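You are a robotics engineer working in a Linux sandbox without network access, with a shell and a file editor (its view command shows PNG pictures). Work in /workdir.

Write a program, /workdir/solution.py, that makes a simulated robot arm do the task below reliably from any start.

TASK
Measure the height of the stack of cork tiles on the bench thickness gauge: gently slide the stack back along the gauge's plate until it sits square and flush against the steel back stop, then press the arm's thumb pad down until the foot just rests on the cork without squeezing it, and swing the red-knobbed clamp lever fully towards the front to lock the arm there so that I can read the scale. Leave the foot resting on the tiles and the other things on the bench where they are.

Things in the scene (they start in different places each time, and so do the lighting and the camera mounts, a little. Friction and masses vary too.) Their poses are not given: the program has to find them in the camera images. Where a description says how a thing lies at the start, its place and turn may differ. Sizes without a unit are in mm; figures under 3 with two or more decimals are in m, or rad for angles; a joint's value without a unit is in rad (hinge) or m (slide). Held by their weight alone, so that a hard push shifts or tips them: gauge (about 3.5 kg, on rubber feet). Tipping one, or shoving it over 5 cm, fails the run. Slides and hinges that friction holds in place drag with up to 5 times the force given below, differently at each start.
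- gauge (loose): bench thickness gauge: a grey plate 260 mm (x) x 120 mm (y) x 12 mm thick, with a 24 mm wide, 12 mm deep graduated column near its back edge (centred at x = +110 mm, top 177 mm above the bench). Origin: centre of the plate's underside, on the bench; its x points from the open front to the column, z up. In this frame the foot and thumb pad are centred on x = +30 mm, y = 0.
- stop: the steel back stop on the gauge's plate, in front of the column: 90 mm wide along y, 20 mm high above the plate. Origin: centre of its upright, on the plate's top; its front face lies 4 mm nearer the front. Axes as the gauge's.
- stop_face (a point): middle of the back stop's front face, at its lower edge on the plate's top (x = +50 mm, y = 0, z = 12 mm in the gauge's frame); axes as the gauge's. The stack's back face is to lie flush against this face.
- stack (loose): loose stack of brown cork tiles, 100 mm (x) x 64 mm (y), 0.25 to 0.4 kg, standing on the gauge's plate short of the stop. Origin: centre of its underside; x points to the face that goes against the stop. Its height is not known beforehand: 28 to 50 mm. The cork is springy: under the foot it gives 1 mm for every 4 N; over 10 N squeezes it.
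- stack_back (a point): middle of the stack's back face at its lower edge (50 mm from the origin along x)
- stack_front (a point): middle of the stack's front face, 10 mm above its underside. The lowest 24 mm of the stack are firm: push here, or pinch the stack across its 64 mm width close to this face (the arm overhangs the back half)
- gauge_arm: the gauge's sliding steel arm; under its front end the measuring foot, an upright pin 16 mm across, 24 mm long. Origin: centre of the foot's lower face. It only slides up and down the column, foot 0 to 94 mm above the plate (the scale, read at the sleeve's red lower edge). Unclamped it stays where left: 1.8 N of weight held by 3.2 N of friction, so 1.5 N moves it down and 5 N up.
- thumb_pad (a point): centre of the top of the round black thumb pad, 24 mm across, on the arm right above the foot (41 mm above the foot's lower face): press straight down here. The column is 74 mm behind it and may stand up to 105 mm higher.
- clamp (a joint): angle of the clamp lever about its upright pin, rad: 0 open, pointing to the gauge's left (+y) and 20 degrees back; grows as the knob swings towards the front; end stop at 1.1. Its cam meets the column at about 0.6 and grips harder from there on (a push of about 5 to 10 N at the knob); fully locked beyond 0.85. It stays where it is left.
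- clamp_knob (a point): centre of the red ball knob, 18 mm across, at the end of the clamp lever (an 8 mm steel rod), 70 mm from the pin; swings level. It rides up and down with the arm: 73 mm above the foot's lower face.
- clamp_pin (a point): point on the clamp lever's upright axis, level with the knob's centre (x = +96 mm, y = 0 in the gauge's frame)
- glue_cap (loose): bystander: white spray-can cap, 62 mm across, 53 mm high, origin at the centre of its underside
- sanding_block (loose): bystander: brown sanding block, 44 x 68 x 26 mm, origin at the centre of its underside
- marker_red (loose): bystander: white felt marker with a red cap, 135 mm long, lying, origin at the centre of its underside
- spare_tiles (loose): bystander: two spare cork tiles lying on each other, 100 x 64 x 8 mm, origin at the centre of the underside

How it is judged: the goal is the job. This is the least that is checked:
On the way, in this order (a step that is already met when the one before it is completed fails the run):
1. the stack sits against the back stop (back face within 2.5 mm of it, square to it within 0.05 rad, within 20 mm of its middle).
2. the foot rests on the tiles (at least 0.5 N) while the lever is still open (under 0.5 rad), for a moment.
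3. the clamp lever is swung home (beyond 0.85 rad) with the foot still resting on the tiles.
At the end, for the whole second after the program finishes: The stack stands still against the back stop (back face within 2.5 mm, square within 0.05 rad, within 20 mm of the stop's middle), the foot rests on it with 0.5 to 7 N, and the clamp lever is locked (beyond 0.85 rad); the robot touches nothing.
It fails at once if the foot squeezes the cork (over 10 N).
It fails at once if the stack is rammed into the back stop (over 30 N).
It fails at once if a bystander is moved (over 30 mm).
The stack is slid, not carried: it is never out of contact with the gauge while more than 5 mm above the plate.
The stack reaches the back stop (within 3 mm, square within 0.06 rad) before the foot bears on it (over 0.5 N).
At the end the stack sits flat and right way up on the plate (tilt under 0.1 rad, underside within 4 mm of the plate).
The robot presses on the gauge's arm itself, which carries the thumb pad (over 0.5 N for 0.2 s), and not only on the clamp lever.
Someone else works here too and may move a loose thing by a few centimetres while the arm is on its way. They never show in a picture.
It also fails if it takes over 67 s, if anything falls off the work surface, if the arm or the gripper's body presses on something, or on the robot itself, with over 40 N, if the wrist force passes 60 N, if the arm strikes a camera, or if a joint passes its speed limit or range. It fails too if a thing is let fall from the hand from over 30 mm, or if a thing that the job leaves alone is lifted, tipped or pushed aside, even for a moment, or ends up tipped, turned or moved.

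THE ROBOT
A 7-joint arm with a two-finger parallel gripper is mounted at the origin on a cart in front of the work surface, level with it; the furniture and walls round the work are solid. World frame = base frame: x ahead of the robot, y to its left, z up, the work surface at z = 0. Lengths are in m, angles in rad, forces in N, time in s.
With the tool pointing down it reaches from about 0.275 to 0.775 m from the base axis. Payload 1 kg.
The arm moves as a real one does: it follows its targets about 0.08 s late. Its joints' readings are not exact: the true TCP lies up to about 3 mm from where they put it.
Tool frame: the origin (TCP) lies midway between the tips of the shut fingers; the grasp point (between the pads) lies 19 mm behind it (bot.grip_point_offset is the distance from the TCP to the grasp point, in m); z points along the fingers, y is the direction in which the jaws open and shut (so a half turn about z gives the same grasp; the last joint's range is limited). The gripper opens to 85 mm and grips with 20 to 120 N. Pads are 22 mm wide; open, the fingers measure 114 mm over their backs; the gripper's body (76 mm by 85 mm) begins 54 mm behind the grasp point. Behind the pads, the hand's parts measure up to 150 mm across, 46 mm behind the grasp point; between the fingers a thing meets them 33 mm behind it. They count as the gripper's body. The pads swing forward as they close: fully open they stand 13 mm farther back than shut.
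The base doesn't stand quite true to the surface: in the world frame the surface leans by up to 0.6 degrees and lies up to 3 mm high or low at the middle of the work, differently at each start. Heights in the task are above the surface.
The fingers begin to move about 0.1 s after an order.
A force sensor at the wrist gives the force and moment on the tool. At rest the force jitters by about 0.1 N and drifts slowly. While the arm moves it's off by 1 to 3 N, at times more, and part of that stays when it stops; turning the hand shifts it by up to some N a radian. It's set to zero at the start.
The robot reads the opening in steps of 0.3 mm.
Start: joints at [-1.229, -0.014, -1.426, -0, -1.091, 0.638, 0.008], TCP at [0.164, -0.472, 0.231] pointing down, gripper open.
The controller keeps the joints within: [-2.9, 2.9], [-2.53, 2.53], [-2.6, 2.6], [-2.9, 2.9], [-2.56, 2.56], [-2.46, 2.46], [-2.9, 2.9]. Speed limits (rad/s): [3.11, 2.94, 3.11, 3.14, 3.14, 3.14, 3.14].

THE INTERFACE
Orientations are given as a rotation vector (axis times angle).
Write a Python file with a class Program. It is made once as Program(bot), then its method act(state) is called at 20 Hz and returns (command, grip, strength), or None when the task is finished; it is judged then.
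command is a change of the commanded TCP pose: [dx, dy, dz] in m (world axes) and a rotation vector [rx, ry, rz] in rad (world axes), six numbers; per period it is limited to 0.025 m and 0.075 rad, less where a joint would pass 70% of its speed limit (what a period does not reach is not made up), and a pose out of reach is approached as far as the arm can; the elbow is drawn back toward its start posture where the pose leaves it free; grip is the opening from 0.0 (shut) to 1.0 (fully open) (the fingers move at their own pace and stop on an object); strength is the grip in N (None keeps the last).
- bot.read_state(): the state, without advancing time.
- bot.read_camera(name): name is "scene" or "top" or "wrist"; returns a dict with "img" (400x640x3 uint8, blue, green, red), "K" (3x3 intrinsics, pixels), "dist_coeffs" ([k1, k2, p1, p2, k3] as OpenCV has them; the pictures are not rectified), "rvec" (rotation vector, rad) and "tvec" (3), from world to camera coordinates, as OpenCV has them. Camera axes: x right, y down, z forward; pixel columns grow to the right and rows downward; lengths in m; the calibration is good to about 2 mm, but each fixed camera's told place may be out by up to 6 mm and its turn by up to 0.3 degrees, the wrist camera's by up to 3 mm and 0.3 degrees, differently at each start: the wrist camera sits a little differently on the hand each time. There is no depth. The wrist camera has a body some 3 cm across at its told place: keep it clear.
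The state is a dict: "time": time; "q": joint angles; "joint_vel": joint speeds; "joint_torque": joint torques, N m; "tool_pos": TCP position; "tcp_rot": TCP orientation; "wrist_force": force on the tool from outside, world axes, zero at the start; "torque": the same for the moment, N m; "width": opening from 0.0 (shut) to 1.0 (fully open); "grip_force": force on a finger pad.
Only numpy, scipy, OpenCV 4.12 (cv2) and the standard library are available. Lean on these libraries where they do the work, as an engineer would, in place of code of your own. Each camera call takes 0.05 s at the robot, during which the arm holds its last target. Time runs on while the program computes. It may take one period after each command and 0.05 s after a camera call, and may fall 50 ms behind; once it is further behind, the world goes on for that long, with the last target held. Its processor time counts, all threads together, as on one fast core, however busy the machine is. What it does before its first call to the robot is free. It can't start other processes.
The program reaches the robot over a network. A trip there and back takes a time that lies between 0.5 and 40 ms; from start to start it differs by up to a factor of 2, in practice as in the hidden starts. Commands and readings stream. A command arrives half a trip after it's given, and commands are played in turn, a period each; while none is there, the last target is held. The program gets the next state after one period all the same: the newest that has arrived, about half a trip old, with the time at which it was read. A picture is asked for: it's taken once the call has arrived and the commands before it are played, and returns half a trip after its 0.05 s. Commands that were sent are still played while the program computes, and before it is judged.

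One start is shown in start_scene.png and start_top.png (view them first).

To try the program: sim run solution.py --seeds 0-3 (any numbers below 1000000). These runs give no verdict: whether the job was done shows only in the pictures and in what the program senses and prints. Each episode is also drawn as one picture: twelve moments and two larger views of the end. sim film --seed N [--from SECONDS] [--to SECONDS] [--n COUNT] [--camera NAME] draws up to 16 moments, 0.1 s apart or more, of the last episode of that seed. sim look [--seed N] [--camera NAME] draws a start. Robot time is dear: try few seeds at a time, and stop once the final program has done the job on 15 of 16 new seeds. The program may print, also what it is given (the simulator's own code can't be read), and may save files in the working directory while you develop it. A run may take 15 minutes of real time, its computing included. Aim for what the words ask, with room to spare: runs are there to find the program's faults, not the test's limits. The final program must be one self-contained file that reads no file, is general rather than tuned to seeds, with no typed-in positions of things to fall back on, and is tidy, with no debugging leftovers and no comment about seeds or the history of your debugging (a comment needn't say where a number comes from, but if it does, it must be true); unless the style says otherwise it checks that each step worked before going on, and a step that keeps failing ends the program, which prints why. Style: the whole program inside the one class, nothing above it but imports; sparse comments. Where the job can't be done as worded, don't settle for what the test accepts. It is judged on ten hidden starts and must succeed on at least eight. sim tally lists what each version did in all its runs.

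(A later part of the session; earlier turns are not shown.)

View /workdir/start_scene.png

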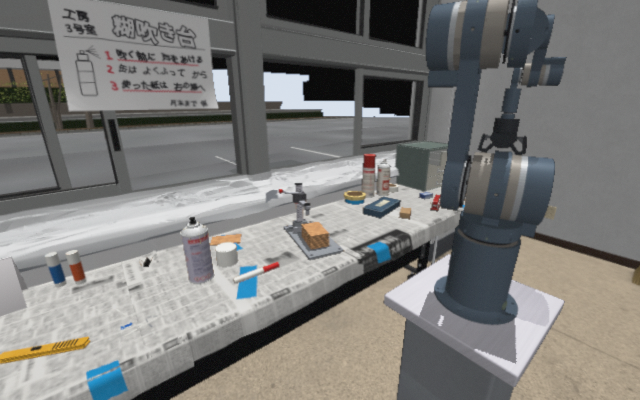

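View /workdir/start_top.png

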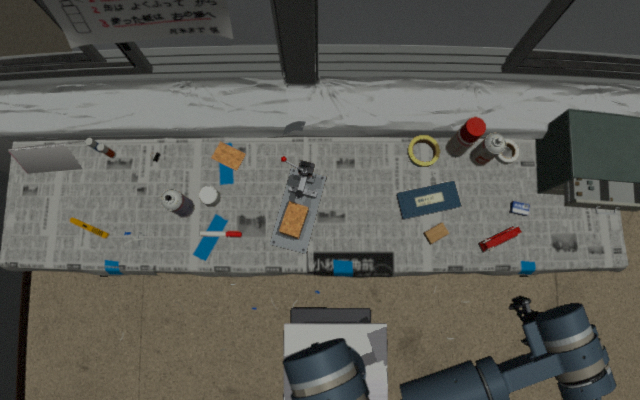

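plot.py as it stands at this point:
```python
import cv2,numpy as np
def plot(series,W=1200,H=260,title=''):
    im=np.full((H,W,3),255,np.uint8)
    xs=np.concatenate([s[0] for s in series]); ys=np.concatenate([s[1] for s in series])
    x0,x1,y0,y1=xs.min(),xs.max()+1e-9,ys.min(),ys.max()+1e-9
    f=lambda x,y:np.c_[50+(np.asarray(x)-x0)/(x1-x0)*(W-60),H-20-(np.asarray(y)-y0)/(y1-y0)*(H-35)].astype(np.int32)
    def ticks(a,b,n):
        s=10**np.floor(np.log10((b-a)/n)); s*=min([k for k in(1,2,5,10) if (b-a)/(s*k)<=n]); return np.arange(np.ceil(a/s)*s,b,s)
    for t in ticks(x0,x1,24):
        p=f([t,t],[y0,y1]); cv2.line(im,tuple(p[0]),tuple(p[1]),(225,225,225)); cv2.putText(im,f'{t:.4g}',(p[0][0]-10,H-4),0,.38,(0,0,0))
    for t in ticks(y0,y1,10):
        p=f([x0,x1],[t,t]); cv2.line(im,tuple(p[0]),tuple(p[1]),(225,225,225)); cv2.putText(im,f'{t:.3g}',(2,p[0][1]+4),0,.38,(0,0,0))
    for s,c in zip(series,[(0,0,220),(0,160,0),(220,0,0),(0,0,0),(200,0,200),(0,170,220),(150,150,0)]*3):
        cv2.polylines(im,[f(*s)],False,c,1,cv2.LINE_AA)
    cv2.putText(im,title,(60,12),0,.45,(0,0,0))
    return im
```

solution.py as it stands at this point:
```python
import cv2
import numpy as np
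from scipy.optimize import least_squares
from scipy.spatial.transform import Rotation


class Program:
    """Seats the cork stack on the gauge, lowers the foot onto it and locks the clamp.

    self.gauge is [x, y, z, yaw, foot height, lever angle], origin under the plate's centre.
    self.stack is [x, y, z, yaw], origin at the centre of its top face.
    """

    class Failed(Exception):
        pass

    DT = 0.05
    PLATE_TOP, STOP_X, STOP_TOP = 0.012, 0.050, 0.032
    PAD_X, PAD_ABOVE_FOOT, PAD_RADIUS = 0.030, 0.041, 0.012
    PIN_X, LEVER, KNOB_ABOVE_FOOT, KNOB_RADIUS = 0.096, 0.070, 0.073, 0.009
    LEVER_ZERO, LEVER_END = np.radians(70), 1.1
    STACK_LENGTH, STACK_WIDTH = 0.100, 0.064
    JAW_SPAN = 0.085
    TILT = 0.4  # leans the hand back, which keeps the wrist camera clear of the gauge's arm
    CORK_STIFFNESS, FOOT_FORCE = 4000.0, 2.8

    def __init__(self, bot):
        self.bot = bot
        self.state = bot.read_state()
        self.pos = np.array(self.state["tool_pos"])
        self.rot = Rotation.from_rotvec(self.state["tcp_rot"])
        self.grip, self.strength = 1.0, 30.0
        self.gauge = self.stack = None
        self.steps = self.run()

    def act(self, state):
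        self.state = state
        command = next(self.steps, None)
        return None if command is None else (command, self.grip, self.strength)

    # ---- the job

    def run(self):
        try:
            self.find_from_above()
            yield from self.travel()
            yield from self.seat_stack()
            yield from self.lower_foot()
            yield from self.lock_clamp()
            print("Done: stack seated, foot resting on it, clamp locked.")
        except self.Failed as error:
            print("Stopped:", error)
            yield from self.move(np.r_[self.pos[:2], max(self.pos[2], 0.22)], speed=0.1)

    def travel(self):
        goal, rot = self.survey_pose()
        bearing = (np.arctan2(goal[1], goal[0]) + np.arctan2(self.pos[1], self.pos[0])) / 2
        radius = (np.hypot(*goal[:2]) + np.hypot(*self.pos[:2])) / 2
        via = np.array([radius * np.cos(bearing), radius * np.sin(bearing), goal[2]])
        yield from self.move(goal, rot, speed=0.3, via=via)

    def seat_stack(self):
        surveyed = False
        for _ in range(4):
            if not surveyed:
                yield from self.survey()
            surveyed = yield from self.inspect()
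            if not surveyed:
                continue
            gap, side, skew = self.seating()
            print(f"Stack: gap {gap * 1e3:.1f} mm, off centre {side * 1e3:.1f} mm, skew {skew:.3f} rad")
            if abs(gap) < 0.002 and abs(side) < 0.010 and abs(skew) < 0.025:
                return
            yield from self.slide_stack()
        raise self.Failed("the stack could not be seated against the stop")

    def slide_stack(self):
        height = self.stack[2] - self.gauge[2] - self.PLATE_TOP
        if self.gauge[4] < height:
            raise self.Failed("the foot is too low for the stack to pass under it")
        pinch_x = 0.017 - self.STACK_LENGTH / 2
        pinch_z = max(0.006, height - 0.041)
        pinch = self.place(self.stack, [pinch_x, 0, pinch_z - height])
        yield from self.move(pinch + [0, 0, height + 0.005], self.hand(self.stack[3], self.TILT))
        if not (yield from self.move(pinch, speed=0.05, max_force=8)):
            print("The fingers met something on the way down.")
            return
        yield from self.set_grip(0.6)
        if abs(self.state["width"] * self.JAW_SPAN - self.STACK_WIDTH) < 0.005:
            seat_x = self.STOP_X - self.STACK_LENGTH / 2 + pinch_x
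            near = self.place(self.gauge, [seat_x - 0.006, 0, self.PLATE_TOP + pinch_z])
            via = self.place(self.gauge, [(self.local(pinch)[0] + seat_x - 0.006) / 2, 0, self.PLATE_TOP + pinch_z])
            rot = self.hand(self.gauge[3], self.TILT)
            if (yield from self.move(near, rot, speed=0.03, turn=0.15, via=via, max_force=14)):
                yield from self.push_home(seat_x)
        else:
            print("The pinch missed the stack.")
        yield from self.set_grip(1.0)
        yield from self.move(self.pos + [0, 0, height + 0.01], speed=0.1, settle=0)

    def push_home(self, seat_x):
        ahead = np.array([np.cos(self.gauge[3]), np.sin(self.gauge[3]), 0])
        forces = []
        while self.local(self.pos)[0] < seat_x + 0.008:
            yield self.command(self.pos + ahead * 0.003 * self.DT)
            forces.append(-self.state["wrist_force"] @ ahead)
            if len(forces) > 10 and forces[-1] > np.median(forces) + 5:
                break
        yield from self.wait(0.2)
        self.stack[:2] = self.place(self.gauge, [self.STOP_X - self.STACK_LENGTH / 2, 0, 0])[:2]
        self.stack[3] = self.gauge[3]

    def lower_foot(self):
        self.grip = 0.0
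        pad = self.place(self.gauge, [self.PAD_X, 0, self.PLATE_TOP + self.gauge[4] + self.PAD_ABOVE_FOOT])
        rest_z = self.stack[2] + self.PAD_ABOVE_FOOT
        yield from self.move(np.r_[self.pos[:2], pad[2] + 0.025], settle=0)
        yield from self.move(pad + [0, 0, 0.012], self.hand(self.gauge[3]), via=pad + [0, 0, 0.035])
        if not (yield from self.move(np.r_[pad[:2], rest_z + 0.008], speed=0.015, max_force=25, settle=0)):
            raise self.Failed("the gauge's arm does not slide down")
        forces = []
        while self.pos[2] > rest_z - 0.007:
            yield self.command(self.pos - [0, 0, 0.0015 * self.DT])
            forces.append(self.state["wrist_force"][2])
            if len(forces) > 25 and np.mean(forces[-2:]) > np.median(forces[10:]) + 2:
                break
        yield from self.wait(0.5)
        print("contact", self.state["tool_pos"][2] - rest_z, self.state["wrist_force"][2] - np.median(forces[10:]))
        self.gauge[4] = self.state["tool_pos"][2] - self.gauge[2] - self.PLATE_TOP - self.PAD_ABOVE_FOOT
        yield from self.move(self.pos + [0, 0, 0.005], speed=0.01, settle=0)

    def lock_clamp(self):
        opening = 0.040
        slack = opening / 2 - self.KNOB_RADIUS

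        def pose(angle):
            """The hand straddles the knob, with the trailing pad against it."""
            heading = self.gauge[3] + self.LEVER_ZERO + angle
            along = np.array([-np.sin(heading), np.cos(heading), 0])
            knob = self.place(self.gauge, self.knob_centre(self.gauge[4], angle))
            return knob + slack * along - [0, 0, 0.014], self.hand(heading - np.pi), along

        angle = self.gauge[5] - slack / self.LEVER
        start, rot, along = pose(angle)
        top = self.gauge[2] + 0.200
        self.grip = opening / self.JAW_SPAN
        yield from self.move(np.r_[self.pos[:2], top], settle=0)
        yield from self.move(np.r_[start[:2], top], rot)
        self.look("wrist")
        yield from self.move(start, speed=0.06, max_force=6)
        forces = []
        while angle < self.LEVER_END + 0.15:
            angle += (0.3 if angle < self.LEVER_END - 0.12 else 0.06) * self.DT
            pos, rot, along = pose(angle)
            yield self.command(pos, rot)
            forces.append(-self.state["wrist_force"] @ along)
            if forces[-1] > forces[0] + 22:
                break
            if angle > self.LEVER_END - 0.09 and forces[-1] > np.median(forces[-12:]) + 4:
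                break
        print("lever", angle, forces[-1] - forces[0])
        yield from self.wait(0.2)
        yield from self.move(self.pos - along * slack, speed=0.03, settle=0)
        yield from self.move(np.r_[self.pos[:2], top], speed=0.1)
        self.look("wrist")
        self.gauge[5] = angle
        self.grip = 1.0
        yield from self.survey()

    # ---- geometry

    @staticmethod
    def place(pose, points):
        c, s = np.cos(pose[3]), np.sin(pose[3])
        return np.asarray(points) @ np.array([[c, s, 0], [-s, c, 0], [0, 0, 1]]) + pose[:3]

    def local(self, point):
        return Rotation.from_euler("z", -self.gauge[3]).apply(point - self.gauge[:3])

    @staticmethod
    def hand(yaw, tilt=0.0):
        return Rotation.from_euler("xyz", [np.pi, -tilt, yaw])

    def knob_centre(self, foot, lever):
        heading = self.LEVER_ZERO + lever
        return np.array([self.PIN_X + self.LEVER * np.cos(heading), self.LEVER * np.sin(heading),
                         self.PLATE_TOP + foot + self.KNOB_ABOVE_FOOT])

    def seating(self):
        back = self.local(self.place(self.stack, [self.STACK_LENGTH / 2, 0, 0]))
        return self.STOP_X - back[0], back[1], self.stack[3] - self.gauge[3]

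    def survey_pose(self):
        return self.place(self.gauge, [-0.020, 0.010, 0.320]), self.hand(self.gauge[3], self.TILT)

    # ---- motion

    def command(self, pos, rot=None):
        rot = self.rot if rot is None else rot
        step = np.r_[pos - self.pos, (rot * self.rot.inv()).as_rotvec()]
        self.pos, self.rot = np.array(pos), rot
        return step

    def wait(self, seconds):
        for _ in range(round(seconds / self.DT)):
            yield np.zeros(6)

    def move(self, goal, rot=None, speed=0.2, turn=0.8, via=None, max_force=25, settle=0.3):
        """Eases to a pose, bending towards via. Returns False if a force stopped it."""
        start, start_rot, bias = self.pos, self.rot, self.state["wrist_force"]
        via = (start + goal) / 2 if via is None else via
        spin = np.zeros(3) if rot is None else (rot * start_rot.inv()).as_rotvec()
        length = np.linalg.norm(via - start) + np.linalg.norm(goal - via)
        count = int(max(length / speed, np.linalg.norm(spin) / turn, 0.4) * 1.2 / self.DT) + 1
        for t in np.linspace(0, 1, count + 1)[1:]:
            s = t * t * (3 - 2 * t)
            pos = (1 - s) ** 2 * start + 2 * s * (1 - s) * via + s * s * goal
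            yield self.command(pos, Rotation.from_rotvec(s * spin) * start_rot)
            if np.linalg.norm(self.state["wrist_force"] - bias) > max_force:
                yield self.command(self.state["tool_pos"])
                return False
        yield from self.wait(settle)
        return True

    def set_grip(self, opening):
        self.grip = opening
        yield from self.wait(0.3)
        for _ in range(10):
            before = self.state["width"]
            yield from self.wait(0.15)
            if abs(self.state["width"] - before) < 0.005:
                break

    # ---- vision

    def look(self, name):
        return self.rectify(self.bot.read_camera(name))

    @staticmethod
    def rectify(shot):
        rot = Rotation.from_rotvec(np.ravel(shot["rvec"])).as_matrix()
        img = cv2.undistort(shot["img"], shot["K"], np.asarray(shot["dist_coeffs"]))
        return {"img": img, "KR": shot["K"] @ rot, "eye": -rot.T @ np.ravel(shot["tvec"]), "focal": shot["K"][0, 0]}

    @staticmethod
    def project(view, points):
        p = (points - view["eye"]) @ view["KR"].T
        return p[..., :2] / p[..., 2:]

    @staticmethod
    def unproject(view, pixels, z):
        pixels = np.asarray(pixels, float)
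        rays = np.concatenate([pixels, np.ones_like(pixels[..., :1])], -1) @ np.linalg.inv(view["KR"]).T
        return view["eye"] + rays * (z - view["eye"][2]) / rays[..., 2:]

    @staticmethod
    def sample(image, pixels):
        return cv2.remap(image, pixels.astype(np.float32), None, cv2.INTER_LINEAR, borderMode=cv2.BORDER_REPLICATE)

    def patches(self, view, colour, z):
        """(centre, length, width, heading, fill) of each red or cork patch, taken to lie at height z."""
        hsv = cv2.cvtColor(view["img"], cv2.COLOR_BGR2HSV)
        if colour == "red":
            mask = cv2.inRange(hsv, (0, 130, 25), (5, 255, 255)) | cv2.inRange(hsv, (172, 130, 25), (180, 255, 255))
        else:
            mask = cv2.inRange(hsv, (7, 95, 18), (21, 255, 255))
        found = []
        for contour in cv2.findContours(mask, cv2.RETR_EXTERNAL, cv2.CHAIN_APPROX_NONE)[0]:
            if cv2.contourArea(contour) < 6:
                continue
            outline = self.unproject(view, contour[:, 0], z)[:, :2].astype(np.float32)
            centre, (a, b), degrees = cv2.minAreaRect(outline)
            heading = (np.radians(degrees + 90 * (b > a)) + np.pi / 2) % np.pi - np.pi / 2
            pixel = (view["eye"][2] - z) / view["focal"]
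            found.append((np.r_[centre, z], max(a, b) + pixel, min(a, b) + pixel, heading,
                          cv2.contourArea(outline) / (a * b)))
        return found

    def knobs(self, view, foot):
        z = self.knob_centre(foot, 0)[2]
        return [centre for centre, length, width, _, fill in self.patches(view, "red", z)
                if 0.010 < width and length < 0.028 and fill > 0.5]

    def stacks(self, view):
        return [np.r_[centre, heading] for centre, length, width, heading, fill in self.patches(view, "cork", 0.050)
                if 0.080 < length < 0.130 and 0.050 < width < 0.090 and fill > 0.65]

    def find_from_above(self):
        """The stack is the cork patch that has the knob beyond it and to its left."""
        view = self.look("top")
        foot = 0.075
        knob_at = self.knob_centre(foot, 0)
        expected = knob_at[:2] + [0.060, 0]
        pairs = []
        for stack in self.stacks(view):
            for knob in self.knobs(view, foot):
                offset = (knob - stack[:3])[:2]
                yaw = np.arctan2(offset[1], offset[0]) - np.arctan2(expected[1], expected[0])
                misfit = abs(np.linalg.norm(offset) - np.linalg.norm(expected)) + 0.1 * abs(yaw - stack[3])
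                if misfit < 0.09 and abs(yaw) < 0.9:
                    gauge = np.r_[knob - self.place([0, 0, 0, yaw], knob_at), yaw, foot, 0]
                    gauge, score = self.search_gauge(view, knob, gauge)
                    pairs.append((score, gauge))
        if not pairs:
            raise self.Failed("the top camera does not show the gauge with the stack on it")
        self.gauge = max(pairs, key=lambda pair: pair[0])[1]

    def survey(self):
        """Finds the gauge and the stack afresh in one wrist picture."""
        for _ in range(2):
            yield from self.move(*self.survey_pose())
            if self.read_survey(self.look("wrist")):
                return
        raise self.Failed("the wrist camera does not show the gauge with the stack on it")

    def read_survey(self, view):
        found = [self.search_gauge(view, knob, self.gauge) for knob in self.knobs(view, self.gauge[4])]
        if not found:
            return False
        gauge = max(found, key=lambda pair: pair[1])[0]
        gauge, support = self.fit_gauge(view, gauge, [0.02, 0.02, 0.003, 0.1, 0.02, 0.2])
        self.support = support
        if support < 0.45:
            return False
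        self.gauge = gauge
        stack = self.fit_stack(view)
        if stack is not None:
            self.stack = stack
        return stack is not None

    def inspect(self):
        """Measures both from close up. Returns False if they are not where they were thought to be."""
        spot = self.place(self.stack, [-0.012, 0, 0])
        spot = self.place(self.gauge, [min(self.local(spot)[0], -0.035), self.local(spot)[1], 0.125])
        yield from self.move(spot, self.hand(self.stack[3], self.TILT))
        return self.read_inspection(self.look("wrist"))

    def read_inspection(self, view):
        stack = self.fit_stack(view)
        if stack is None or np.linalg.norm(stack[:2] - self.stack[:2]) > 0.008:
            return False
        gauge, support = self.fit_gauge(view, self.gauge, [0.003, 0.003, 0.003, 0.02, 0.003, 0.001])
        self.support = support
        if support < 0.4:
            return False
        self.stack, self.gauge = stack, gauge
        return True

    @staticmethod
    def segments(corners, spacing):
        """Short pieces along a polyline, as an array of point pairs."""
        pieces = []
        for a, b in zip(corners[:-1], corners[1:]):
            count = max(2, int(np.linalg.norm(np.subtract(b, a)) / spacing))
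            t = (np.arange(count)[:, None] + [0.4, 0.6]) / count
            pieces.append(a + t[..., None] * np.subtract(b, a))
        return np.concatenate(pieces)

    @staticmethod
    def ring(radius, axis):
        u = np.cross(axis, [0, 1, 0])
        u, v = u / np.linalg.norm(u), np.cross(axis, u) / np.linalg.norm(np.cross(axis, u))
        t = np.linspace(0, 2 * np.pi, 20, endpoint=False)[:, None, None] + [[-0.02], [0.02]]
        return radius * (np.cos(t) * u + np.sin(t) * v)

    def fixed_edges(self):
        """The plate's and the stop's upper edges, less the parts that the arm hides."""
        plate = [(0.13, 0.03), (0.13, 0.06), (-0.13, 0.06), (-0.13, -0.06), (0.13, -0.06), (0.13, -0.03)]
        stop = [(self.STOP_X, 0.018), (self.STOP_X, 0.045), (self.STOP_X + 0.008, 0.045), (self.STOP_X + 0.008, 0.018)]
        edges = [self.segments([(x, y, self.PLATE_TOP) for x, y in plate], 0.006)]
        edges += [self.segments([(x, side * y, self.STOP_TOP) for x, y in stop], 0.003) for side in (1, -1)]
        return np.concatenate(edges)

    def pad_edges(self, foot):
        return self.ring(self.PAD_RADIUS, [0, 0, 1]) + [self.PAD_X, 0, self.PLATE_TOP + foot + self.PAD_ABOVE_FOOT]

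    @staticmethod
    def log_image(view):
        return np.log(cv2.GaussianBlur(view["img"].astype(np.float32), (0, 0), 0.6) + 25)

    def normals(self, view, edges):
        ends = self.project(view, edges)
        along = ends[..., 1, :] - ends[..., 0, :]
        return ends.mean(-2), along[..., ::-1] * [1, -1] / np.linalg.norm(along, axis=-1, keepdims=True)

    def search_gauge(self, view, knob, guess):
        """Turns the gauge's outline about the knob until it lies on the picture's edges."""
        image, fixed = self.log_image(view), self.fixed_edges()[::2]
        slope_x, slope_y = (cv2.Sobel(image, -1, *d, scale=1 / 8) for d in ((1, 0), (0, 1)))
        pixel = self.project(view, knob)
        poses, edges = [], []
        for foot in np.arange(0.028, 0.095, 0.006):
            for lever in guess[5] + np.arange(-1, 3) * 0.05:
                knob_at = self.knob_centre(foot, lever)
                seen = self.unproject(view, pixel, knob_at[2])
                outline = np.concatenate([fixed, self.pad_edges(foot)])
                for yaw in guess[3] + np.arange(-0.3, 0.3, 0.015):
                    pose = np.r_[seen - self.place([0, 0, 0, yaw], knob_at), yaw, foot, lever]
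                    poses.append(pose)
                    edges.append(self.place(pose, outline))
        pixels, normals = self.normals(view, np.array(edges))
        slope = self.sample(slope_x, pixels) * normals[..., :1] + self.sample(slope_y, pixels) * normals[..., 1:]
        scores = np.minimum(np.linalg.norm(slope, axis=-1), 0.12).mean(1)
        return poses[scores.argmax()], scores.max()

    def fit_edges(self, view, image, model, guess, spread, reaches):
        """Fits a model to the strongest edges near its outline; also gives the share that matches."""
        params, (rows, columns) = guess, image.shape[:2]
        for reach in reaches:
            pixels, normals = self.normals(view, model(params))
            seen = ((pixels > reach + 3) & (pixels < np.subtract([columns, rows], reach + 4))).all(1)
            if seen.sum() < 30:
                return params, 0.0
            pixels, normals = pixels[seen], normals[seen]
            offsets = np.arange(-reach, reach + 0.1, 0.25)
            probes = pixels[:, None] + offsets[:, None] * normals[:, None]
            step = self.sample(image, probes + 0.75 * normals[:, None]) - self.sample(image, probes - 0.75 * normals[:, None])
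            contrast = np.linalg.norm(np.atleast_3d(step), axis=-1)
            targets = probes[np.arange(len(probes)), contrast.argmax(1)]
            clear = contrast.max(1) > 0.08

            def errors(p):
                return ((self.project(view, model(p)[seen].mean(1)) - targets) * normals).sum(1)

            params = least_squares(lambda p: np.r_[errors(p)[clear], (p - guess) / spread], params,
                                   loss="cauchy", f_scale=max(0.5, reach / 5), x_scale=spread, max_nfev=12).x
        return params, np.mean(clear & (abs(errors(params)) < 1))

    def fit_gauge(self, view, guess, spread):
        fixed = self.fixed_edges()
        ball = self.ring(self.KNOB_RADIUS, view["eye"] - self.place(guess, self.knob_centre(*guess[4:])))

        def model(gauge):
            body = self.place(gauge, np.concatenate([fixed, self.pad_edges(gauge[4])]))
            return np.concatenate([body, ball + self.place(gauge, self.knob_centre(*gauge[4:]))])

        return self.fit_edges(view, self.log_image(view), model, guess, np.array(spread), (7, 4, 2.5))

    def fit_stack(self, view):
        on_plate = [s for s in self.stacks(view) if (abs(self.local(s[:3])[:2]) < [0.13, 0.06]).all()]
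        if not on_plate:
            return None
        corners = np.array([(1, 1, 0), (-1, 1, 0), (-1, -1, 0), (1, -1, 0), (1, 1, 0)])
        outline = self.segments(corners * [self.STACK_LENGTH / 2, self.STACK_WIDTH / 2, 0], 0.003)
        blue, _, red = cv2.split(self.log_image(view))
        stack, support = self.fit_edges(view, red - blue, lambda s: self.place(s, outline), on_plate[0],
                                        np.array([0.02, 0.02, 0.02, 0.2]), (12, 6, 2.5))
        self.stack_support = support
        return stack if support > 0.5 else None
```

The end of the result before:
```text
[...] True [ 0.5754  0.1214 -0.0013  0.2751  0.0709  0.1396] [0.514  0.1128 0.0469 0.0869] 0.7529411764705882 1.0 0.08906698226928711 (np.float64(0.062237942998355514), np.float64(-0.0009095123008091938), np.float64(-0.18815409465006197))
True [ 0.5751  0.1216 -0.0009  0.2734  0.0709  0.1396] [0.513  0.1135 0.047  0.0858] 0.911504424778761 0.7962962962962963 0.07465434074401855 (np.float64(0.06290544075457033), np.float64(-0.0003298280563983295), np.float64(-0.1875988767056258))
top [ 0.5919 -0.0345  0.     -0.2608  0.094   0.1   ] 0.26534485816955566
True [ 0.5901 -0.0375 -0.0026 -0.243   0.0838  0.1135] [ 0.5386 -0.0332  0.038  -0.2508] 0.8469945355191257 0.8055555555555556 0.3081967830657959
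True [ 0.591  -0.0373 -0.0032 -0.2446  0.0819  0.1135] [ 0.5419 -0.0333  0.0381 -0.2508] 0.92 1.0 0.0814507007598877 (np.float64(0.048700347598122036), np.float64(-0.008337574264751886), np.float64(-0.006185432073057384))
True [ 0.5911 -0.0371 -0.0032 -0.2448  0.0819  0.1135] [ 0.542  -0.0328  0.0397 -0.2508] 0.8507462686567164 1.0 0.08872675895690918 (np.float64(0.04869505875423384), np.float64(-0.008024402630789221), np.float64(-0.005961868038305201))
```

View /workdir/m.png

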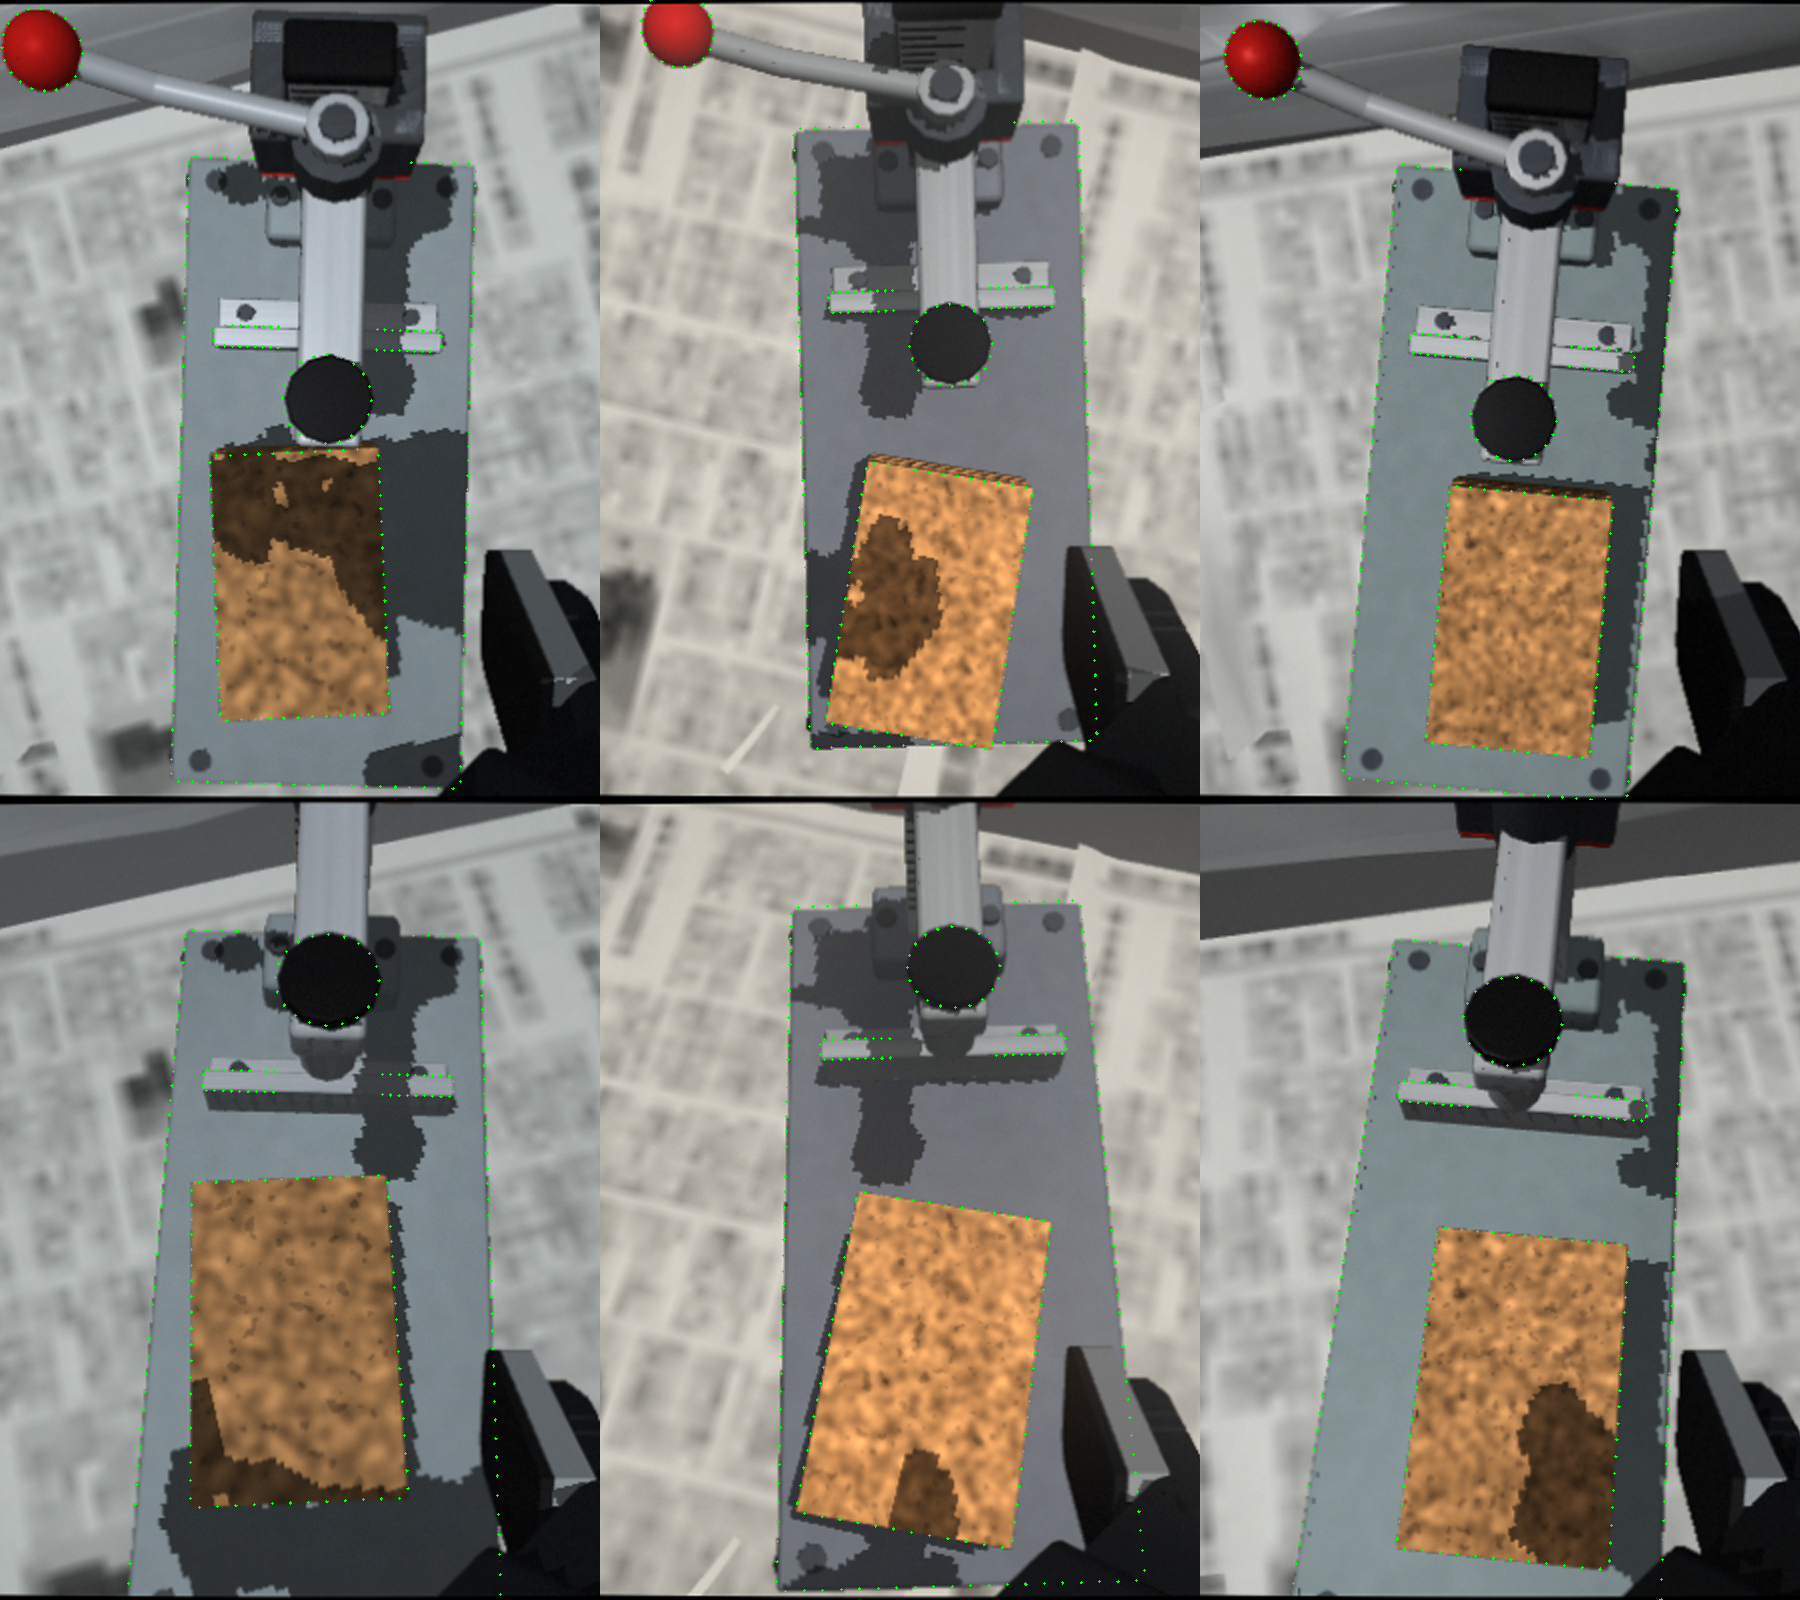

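```bash
cd /workdir; sed -i 's/guess\[5\] + np.arange(-1, 3) \* 0.05/guess[5] + np.arange(-2, 3) * 0.06/; s/yaw, foot, 0\]/yaw, foot, 0.12]/' solution.py
cat > hook.py <<'E'


import pickle, os
Base = Program
class Program(Base):
    def __init__(s, bot):
        np.set_printoptions(precision=4, suppress=True, linewidth=150)
        s.log=[]; s.pics=[]; s.phase=''; s.marks=[]
        super().__init__(bot)
    def look(s, name):
        c=s.bot.read_camera(name); s.pics.append((name,c,s.state,None if s.gauge is None else s.gauge.copy(),None if s.stack is None else s.stack.copy())); return s.rectify(c)
    def act(s, st):
        out=super().act(st)
        names=[]; g=s.steps
        while g is not None and getattr(g,'gi_frame',None) is not None:
            names.append(g.gi_code.co_name); g=g.gi_yieldfrom
        s.log.append((st,s.pos.copy(),s.rot.as_rotvec(),'/'.join(names)))
        if out is None:
            tag=int(s.pics[0][1]['img'].sum()%99991)
            pickle.dump((s.pics,s.log,s.gauge,s.stack),open(f'd/r_{tag}.pkl','wb')); print('tag',tag)
        return out
    def find_from_above(s):
        super().find_from_above(); print('top',s.gauge)
    def read_survey(s,v):
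        r=super().read_survey(v); print('survey',round(s.state['time'],1),r,s.gauge,s.stack,getattr(s,'support',''),getattr(s,'stack_support','')); return r
    def read_inspection(s,v):
        r=super().read_inspection(v); print('inspect',round(s.state['time'],1),r,s.gauge,s.stack,getattr(s,'support',''),getattr(s,'stack_support','')); return r
E
cat solution.py hook.py > dev.py; sim run dev.py --seeds 0
```

```text
seed 0: ran (42.14 s, 0.41 s of it while the program computed)
  peaks (forces smoothed over 0.04 s; joint_speed as a share of its limit): {'wrist_N': 28.74, 'joint_speed': 0.52}
  printed:
    top [ 0.586  -0.0672  0.     -0.2845  0.088   0.12  ]
    survey 3.8 True [ 0.5799 -0.066   0.0042 -0.2832  0.0849  0.1425] [ 0.545  -0.0472  0.0464 -0.2151] 0.8622448979591837 1.0
    inspect 5.5 True [ 0.5808 -0.066   0.0023 -0.2838  0.0879  0.1425] [ 0.5464 -0.0471  0.0497 -0.215 ] 0.7933333333333333 1.0
    Stack: gap 38.4 mm, off centre 11.9 mm, skew 0.069 rad
    inspect 14.3 True [ 0.5811 -0.0659  0.0014 -0.2851  0.0875  0.1425] [ 0.5811 -0.064   0.0495 -0.2729] 0.7533333333333333 0.8888888888888888
    Stack: gap 0.6 mm, off centre 2.4 mm, skew 0.012 rad
    contact 0.005843016918418625 2.8140948931466374
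    lever 1.2513073847966947 9.178870382753878
    survey 40.6 True [ 0.5778 -0.0672  0.0035 -0.2804  0.0328  1.0869] [ 0.5781 -0.0657  0.0449 -0.2713] 0.8418367346938775 0.9444444444444444
    Done: stack seated, foot resting on it, clamp locked.
    tag 37996
seed 0 drawn, picture: /workdir/pics/film_5_0.png
1 run
```

```bash
cd /workdir; cat > t4.py <<'E'
import pickle,sys,cv2,numpy as np
from plot import plot
from scipy.spatial.transform import Rotation as R
pics,log,g,stk=pickle.load(open(f'd/r_{sys.argv[1]}.pkl','rb'))
t=np.array([l[0]['time'] for l in log]); F=np.array([l[0]['wrist_force'] for l in log]); P=np.array([l[0]['tool_pos'] for l in log]); C=np.array([l[1] for l in log]); ph=np.array([l[3] for l in log])
Wd=np.array([l[0]['width'] for l in log])
Rz=R.from_euler('z',-g[3]); F=Rz.apply(F);P=Rz.apply(P-g[:3])*1e3;C=Rz.apply(C-g[:3])*1e3
o=[]
for name in ['slide_stack','lower_foot','lock_clamp']:
    m=np.array([name in p and 'survey' not in p for p in ph])
    o.append(plot([(t[m],F[m,k]) for k in range(3)],title=name+' F xyz=rgb',H=230))
    o.append(plot([(t[m],np.clip((P-C)[m,k],-3,3)) for k in range(3)],title='meas-cmd mm',H=150))
m=np.array(['lower_foot' in p for p in ph]); m&=P[:,2]<P[m,2].min()+12
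o.append(plot([(P[m,2],F[m,2]),(C[m,2],F[m,2])],title='Fz vs z meas(r) cmd(g)'))
cv2.imwrite('m.png',np.vstack(o))
W=[c[1]['img'] for c in pics if c[0]=='wrist']; W+=[W[0]*0]*(-len(W)%3)
cv2.imwrite('m0.png',cv2.convertScaleAbs(np.vstack([np.hstack(W[i:i+3]) for i in range(0,len(W),3)]),alpha=1.3))
last=None
for a,p in zip(t,ph):
    if p!=last: print(round(a,2),p,end=' | ')
    last=p
E
python3 t4.py 37996
```

View /workdir/m.png

View /workdir/m0.png

View /workdir/pics/film_5_0.png

```text
0.0 run/travel/move | 2.68 run/travel/move/wait | 2.98 run/seat_stack/survey/move | 3.48 run/seat_stack/survey/move/wait | 3.78 run/seat_stack/inspect/move | 5.18 run/seat_stack/inspect/move/wait | 5.48 run/seat_stack/slide_stack/move | 6.06 run/seat_stack/slide_stack/move/wait | 6.36 run/seat_stack/slide_stack/move | 7.36 run/seat_stack/slide_stack/move/wait | 7.66 run/seat_stack/slide_stack/set_grip/wait | 8.11 run/seat_stack/slide_stack/move | 9.46 run/seat_stack/slide_stack/move/wait | 9.76 run/seat_stack/slide_stack/push_home | 12.11 run/seat_stack/slide_stack/push_home/wait | 12.31 run/seat_stack/slide_stack/set_grip/wait | 12.91 run/seat_stack/slide_stack/move | 13.46 run/seat_stack/inspect/move | 13.96 run/seat_stack/inspect/move/wait | 14.26 run/lower_foot/move | 15.48 run/lower_foot/move/wait | 15.78 run/lower_foot/move | 20.23 run/lower_foot | 22.12 run/lower_foot/wait | 22.62 run/lower_foot/move | 23.28 run/lock_clamp/move | 26.88 run/lock_clamp/move/wait | 27.18 run/lock_clamp/move | 28.99 run/lock_clamp/move/wait | 29.29 run/lock_clamp | 36.99 run/lock_clamp/wait | 37.19 run/lock_clamp/move | 38.74 run/lock_clamp/move/wait | 39.04 run/lock_clamp/survey/move | 40.31 run/lock_clamp/survey/move/wait | 40.61  |
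```

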